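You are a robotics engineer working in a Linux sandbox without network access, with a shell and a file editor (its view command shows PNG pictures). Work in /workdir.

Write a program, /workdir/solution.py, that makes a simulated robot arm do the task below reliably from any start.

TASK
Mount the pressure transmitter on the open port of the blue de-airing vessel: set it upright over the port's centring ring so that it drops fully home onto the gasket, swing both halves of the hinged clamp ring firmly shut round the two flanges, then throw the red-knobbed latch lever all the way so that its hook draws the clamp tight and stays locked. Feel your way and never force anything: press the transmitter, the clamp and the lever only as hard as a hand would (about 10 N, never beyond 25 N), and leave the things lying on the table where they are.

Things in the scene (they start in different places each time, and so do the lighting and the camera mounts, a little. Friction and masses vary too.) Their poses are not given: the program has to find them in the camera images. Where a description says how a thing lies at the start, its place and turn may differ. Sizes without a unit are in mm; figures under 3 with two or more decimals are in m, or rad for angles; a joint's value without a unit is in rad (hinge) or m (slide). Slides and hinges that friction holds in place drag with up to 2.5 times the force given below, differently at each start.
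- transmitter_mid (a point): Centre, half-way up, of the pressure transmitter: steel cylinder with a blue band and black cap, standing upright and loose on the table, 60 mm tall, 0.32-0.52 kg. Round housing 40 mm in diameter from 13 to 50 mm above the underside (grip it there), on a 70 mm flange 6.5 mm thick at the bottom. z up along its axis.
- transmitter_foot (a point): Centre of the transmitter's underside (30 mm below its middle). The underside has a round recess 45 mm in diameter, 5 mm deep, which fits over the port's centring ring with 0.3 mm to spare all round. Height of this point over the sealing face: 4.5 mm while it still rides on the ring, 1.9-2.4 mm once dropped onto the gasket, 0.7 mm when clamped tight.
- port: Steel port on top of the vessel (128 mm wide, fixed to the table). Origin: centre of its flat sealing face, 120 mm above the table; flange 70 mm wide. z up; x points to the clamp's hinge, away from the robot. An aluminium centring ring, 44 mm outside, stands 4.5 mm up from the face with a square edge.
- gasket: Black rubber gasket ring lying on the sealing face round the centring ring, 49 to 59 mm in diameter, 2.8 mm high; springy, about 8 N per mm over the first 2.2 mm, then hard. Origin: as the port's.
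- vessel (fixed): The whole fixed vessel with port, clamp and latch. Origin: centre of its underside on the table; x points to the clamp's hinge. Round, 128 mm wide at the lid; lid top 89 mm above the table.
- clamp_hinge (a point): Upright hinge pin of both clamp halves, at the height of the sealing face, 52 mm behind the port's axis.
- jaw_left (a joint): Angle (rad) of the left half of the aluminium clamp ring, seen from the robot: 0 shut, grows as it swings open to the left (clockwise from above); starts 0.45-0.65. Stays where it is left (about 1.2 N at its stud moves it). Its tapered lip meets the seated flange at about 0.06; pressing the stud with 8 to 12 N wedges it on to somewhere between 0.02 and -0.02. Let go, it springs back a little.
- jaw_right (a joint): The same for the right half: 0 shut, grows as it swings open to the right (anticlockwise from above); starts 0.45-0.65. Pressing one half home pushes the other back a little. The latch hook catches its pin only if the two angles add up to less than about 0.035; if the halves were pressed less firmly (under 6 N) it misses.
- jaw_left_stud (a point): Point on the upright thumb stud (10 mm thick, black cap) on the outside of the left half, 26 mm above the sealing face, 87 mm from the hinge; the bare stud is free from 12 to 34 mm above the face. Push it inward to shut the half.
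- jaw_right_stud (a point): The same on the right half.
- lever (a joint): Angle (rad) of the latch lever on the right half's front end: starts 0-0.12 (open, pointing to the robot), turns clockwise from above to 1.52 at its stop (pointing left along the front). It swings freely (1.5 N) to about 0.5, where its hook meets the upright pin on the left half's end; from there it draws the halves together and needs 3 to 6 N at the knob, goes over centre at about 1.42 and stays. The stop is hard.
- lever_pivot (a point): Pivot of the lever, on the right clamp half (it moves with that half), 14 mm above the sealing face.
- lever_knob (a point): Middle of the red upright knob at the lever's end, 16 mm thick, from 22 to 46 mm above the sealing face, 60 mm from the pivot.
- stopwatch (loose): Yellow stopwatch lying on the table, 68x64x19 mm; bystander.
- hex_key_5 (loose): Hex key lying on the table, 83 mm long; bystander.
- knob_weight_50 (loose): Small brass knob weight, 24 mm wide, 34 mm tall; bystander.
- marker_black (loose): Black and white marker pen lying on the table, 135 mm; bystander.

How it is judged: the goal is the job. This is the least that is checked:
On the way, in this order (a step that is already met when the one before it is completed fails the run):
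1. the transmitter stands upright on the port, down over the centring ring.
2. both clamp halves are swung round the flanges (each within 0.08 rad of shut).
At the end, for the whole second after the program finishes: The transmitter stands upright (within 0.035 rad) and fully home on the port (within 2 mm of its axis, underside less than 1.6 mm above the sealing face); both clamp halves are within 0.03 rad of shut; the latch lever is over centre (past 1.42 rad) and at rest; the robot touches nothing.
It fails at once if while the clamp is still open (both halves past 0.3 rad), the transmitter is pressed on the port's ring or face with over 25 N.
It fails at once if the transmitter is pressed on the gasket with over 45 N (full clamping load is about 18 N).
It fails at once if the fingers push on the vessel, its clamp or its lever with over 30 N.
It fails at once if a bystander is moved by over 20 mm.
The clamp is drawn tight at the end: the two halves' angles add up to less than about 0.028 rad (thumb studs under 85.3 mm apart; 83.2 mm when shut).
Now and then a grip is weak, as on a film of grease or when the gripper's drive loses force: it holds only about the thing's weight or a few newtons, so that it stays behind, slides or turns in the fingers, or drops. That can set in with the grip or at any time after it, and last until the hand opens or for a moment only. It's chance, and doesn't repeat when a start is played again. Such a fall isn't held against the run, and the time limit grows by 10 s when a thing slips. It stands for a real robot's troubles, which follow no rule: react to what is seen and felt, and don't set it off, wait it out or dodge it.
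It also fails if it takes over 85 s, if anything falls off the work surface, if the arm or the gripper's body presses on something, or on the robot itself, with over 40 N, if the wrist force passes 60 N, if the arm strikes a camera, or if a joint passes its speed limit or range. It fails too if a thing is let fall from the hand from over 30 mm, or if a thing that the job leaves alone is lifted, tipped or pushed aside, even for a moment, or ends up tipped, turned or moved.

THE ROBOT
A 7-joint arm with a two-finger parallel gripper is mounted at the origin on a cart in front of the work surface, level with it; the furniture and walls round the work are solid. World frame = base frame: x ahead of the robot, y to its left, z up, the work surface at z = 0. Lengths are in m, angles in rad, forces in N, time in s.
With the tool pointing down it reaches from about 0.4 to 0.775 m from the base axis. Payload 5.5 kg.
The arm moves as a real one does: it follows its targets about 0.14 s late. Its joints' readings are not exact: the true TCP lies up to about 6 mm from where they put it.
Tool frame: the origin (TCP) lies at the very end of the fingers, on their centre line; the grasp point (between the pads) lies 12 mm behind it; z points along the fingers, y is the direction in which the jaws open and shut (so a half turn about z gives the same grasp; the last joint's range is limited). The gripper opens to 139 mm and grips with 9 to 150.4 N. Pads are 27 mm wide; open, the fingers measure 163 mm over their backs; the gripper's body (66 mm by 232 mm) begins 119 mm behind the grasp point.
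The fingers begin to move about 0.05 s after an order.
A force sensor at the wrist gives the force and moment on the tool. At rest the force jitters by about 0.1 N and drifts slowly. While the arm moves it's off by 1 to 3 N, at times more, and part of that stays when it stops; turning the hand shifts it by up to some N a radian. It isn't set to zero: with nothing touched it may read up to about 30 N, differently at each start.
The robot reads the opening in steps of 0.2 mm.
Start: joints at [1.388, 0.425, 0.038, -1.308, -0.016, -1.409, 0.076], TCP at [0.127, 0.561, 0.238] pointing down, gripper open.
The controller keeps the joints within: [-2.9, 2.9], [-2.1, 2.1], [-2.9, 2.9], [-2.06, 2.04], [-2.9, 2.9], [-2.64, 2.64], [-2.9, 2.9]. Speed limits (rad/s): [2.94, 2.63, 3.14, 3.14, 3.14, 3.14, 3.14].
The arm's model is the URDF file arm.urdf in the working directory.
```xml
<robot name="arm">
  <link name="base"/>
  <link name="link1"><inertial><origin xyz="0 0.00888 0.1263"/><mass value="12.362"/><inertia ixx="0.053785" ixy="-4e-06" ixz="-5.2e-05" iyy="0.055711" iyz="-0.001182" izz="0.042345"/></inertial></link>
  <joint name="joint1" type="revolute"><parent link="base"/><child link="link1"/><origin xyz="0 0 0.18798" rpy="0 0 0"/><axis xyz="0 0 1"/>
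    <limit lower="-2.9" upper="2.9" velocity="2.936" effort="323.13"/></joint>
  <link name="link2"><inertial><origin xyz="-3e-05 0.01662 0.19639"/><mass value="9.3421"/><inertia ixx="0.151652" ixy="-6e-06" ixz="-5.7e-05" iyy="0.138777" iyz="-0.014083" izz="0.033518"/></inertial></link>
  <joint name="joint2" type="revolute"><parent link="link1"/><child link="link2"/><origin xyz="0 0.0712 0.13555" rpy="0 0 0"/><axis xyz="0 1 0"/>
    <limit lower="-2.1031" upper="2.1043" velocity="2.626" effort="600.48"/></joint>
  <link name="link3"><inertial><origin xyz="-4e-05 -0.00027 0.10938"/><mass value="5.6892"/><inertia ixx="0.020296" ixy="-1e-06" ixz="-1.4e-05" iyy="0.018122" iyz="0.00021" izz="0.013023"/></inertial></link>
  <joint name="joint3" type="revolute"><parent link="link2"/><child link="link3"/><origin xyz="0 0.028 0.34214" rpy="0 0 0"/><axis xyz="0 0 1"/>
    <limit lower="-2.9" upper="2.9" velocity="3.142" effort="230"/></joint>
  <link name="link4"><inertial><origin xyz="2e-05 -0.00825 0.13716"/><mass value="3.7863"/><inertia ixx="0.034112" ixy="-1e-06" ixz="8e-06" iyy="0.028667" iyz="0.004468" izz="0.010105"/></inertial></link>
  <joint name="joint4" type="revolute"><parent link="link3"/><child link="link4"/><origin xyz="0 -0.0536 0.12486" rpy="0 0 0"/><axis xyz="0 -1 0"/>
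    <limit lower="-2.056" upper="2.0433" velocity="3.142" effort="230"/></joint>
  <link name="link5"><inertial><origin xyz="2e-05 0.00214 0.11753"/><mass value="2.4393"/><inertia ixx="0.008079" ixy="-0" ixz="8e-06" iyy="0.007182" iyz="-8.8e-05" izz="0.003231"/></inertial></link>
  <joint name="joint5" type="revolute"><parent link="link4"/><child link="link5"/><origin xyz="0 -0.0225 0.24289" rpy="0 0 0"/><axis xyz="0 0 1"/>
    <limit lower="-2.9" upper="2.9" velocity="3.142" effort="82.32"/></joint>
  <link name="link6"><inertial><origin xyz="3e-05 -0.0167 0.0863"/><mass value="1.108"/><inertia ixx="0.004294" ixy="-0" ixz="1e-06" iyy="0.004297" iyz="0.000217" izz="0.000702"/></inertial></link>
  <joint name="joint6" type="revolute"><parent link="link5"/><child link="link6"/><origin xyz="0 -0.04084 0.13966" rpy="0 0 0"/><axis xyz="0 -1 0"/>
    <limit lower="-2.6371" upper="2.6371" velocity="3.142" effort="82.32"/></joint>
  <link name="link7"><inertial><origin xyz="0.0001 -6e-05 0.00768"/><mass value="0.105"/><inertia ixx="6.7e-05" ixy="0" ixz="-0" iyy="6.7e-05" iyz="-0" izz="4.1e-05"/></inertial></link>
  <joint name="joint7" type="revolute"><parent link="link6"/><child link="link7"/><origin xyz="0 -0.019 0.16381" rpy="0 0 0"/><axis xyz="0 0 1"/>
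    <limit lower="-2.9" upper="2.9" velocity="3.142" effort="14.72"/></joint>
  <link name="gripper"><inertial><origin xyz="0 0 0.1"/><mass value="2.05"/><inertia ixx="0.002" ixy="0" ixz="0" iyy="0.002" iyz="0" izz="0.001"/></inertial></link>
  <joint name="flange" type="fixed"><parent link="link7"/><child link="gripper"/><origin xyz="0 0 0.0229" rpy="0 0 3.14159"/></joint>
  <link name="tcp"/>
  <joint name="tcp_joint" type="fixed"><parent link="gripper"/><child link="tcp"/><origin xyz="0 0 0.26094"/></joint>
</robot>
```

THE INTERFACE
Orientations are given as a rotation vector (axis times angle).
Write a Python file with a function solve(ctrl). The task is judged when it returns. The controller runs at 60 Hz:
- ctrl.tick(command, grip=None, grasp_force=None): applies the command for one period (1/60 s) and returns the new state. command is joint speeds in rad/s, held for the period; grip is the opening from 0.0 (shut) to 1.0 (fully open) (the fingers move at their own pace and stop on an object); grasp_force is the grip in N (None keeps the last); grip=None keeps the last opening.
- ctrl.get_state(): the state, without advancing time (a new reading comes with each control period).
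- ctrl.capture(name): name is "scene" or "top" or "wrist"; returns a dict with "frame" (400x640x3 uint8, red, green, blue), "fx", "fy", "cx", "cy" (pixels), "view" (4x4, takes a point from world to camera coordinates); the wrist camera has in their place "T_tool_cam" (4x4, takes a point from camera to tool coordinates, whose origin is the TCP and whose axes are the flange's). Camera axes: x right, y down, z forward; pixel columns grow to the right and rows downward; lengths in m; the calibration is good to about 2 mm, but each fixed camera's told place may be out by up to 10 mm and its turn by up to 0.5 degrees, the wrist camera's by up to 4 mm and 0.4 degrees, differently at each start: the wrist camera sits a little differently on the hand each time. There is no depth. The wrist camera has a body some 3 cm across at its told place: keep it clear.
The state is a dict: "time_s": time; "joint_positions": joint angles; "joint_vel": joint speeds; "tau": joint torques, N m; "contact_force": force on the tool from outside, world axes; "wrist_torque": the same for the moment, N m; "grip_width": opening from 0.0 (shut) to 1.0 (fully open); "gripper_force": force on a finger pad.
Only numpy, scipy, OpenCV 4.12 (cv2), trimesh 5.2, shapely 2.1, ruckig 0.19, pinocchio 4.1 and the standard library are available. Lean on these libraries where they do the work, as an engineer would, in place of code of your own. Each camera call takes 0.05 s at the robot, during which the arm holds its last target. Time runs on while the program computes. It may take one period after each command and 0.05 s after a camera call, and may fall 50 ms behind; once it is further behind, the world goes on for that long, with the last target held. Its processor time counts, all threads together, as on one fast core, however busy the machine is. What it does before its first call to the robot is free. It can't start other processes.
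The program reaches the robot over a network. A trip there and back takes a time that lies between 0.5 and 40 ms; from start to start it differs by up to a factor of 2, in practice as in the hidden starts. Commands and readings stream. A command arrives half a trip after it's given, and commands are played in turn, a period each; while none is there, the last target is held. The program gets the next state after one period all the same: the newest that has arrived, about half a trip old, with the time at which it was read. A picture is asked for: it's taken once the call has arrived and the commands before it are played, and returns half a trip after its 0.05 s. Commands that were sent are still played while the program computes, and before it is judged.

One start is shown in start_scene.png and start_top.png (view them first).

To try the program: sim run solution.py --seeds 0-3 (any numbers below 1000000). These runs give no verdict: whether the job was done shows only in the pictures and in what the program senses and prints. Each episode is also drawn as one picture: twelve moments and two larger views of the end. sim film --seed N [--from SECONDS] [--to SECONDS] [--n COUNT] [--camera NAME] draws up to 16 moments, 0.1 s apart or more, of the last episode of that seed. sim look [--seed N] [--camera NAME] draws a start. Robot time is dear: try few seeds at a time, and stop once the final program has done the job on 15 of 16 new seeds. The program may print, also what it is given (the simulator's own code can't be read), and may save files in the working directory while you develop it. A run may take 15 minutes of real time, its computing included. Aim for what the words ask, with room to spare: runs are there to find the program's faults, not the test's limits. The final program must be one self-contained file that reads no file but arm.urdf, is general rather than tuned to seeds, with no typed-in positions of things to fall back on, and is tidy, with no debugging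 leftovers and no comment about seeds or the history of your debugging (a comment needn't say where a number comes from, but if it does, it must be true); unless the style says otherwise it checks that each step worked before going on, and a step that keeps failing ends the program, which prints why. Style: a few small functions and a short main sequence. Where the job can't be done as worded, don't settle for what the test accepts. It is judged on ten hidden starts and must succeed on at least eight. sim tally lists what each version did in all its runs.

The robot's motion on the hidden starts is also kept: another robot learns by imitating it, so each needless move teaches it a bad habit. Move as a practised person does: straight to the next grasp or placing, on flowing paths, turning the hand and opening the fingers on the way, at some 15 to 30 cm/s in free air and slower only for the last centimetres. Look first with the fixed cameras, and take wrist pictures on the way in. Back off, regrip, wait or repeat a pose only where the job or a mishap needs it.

```bash
cd /workdir; ls -la; sim --help; cat arm.urdf | head -5; nproc
```

View /workdir/start_scene.png

View /workdir/start_top.png

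```text
total 700
drwxr-xr-x  3 agent agent   4096 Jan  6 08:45 .
drwxr-xr-x 23 root  root    4096 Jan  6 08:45 ..
-rw-r--r--  1 agent agent   3478 Jan  1  1970 arm.urdf
drwxr-xr-x  2 agent agent   4096 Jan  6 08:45 pics
-rw-r--r--  1 agent agent 369009 Jan  1  1970 start_scene.png
-rw-r--r--  1 agent agent 324223 Jan  1  1970 start_top.png
usage: sim [-h] {run,look,film,tally} ...

positional arguments:
  {run,look,film,tally}

options:
  -h, --help            show this help message and exit
<robot name="arm">
  <link name="base"/>
  <link name="link1"><inertial><origin xyz="0 0.00888 0.1263"/><mass value="12.362"/><inertia ixx="0.053785" ixy="-4e-06" ixz="-5.2e-05" iyy="0.055711" iyz="-0.001182" izz="0.042345"/></inertial></link>
  <joint name="joint1" type="revolute"><parent link="base"/><child link="link1"/><origin xyz="0 0 0.18798" rpy="0 0 0"/><axis xyz="0 0 1"/>
    <limit lower="-2.9" upper="2.9" velocity="2.936" effort="323.13"/></joint>
4
```

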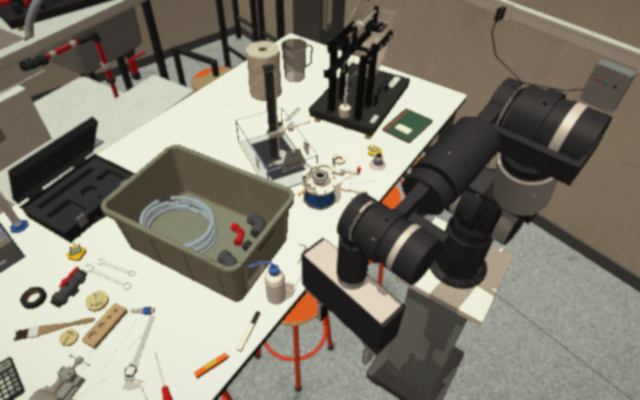

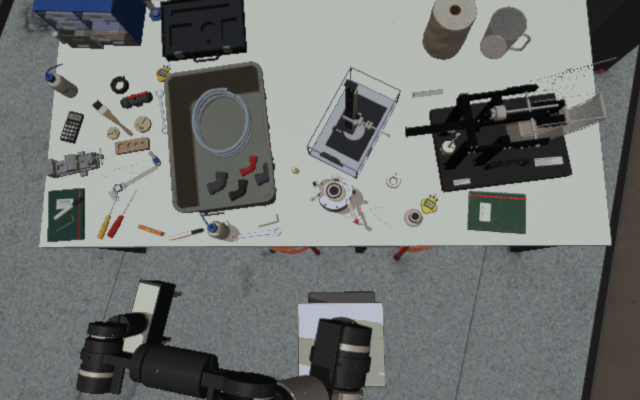

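```bash
cd /workdir; for c in run look film tally; do sim $c --help; done; ls pics; sim look --seed 1; sim look --seed 2 --camera top; sim look --seed 2 --camera wrist; ls pics; python -c "import matplotlib; print(matplotlib.__version__)"
```

```text
usage: sim run [-h] [--seeds SEEDS] [--film] program

positional arguments:
  program

options:
  -h, --help     show this help message and exit
  --seeds SEEDS
  --film
usage: sim look [-h] [--seed SEED] [--camera CAMERA]

options:
  -h, --help       show this help message and exit
  --seed SEED
  --camera CAMERA
usage: sim film [-h] [--seed SEED] [--from START] [--to STOP] [--n N]
                [--camera CAMERA]

options:
  -h, --help       show this help message and exit
  --seed SEED
  --from START
  --to STOP
  --n N
  --camera CAMERA
usage: sim tally [-h] [program]

positional arguments:
  program

options:
  -h, --help  show this help message and exit
picture: /workdir/pics/look_1.png
picture: /workdir/pics/look_2.png
picture: /workdir/pics/look_3.png
look_1.png
look_2.png
look_3.png
Traceback (most recent call last):
  File "<string>", line 1, in <module>
    import matplotlib; print(matplotlib.__version__)
    ^^^^^^^^^^^^^^^^^
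ModuleNotFoundError: No module named 'matplotlib'
```

View /workdir/pics/look_1.png

View /workdir/pics/look_2.png

View /workdir/pics/look_3.png

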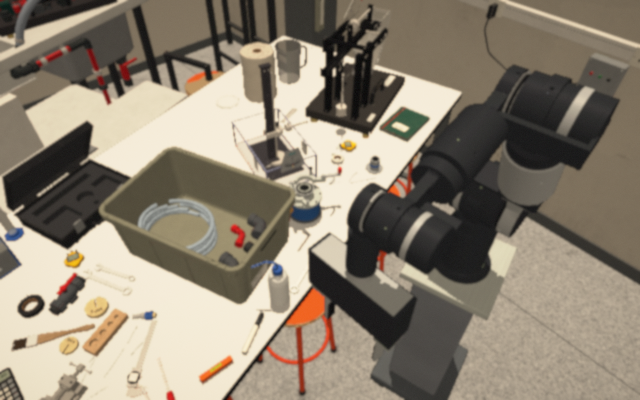

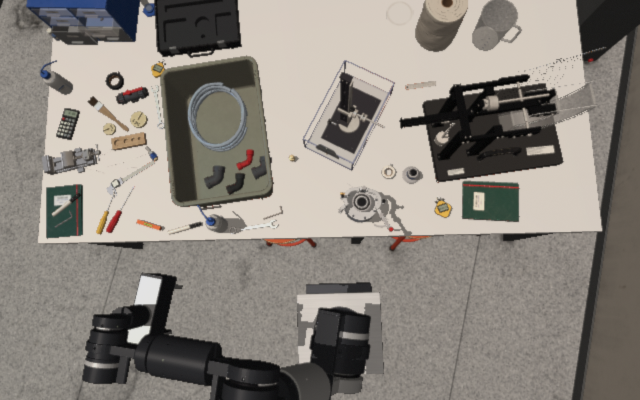

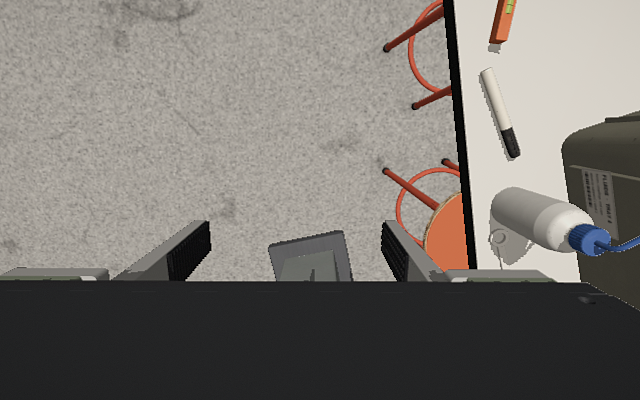

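```bash
cd /workdir; mkdir -p d; cat > probe0.py <<'E'
import pickle, numpy as np, os, time
def solve(ctrl):
    s=ctrl.get_state()
    out={'s':s}
    for n in ('top','scene','wrist'):
        out[n]=ctrl.capture(n)
    np.set_printoptions(precision=4,suppress=True)
    k=len([f for f in os.listdir('/workdir/d') if f.startswith('p0')])
    print(k,os.getcwd(),s)
    for n in ('top','scene','wrist'): print(n,{a:b for a,b in out[n].items() if a!='frame'})
    pickle.dump(out,open(f'/workdir/d/p0_{int(abs(out["top"]["view"][0,3])*1e6)}.pkl','wb'))
E
time sim run probe0.py --seeds 0-1; ls d pics
```

```text
seed 0: ran (1.49 s)
  peaks (forces smoothed over 0.04 s; joint_speed as a share of its limit): {'wrist_N': 0.03, 'joint_speed': 0.0}
  printed:
    1 /workdir {'time_s': 0.0, 'joint_positions': array([ 1.3876,  0.4254,  0.0377, -1.3083, -0.0155, -1.4088,  0.0764]), 'joint_vel': array([-0.0008, -0.0003, -0.0008,  0.0002,  0.0003,  0.0013,  0.    ]), 'tau': array([ -0.0095, -61.8769,  -3.042 ,  28.6238,  -1.8199,  -0.0419,
             0.0047]), 'contact_force': array([  9.4912,  18.3397, -30.7252]), 'wrist_torque': array([ 0.4883, -0.5911, -0.2032]), 'gripper_force': 0.0, 'grip_width': 0.999884643114636}
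    top {'fx': 478.3786085989247, 'fy': 478.3786085989247, 'cx': 309.6294605341596, 'cy': 195.68145779117032, 'view': array([[-0.0003, -0.9985, -0.0542,  0.111 ],
           [-0.9868,  0.0091, -0.1619,  0.546 ],
           [ 0.1622,  0.0534, -0.9853,  1.7881],
           [ 0.    ,  0.    ,  0.    ,  1.    ]])}
    scene {'fx': 451.2897085936526, 'fy': 451.2897085936526, 'cx': 309.7452530662673, 'cy': 192.9688285779851, 'view': array([[-0.8605, -0.5091, -0.0179,  0.466 ],
           [-0.3511,  0.6183, -0.7032,  0.2019],
           [ 0.369 , -0.5988, -0.7108,  1.5368],
           [ 0.    ,  0.    ,  0.    ,  1.    ]])}
    wrist {'fx': 312.0208930782124, 'fy': 312.0208930782124, 'cx': 316.2019657906781, 'cy': 200.66839421150186, 'T_tool_cam': array([[-0.0007, -0.9725, -0.2327,  0.0841],
           [ 1.    , -0.0009,  0.001 ,  0.0189],
           [-0.0012, -0.2327,  0.9725, -0.2419],
           [ 0.    ,  0.    ,  0.    ,  1.    ]])}
seed 1: ran (1.47 s)
  peaks (forces smoothed over 0.04 s; joint_speed as a share of its limit): {'wrist_N': 0.03, 'joint_speed': 0.0}
  printed:
    0 /workdir {'time_s': 0.0, 'joint_positions': array([ 1.3876,  0.4254,  0.0377, -1.3083, -0.0155, -1.4088,  0.0764]), 'joint_vel': array([-0.0007, -0.    ,  0.0008,  0.0009,  0.0004,  0.0007,  0.0003]), 'tau': array([ -0.0088, -61.8718,  -3.0395,  28.6299,  -1.8153,  -0.0399,
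             0.0047]), 'contact_force': array([  2.7581, -17.4142,  -7.921 ]), 'wrist_torque': array([-0.2042,  0.0441, -0.179 ]), 'gripper_force': 0.0, 'grip_width': 0.999884643114636}
    top {'fx': 478.3786085989247, 'fy': 478.3786085989247, 'cx': 309.6294605341596, 'cy': 195.68145779117032, 'view': array([[-0.0191, -0.9982, -0.0569,  0.1111],
           [-0.9894,  0.0271, -0.1428,  0.505 ],
           [ 0.1441,  0.0536, -0.9881,  1.7914],
           [ 0.    ,  0.    ,  0.    ,  1.    ]])}
    scene {'fx': 451.2897085936526, 'fy': 451.2897085936526, 'cx': 309.7452530662673, 'cy': 192.9688285779851, 'view': array([[-0.8362, -0.5483, -0.0057,  0.5193],
           [-0.3857,  0.5955, -0.7048,  0.2186],
           [ 0.3898, -0.5872, -0.7094,  1.5287],
           [ 0.    ,  0.    ,  0.    ,  1.    ]])}
    wrist {'fx': 312.0208930782124, 'fy': 312.0208930782124, 'cx': 316.2019657906781, 'cy': 200.66839421150186, 'T_tool_cam': array([[-0.0007, -0.9725, -0.2327,  0.0841],
           [ 1.    , -0.0009,  0.001 ,  0.0189],
           [-0.0012, -0.2327,  0.9725, -0.2419],
           [ 0.    ,  0.    ,  0.    ,  1.    ]])}
2 run
d:
p0_111025.pkl
p0_111148.pkl

pics:
look_1.png
look_2.png
look_3.png

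real	0m11.806s
user	0m0.058s
sys	0m0.004s
```

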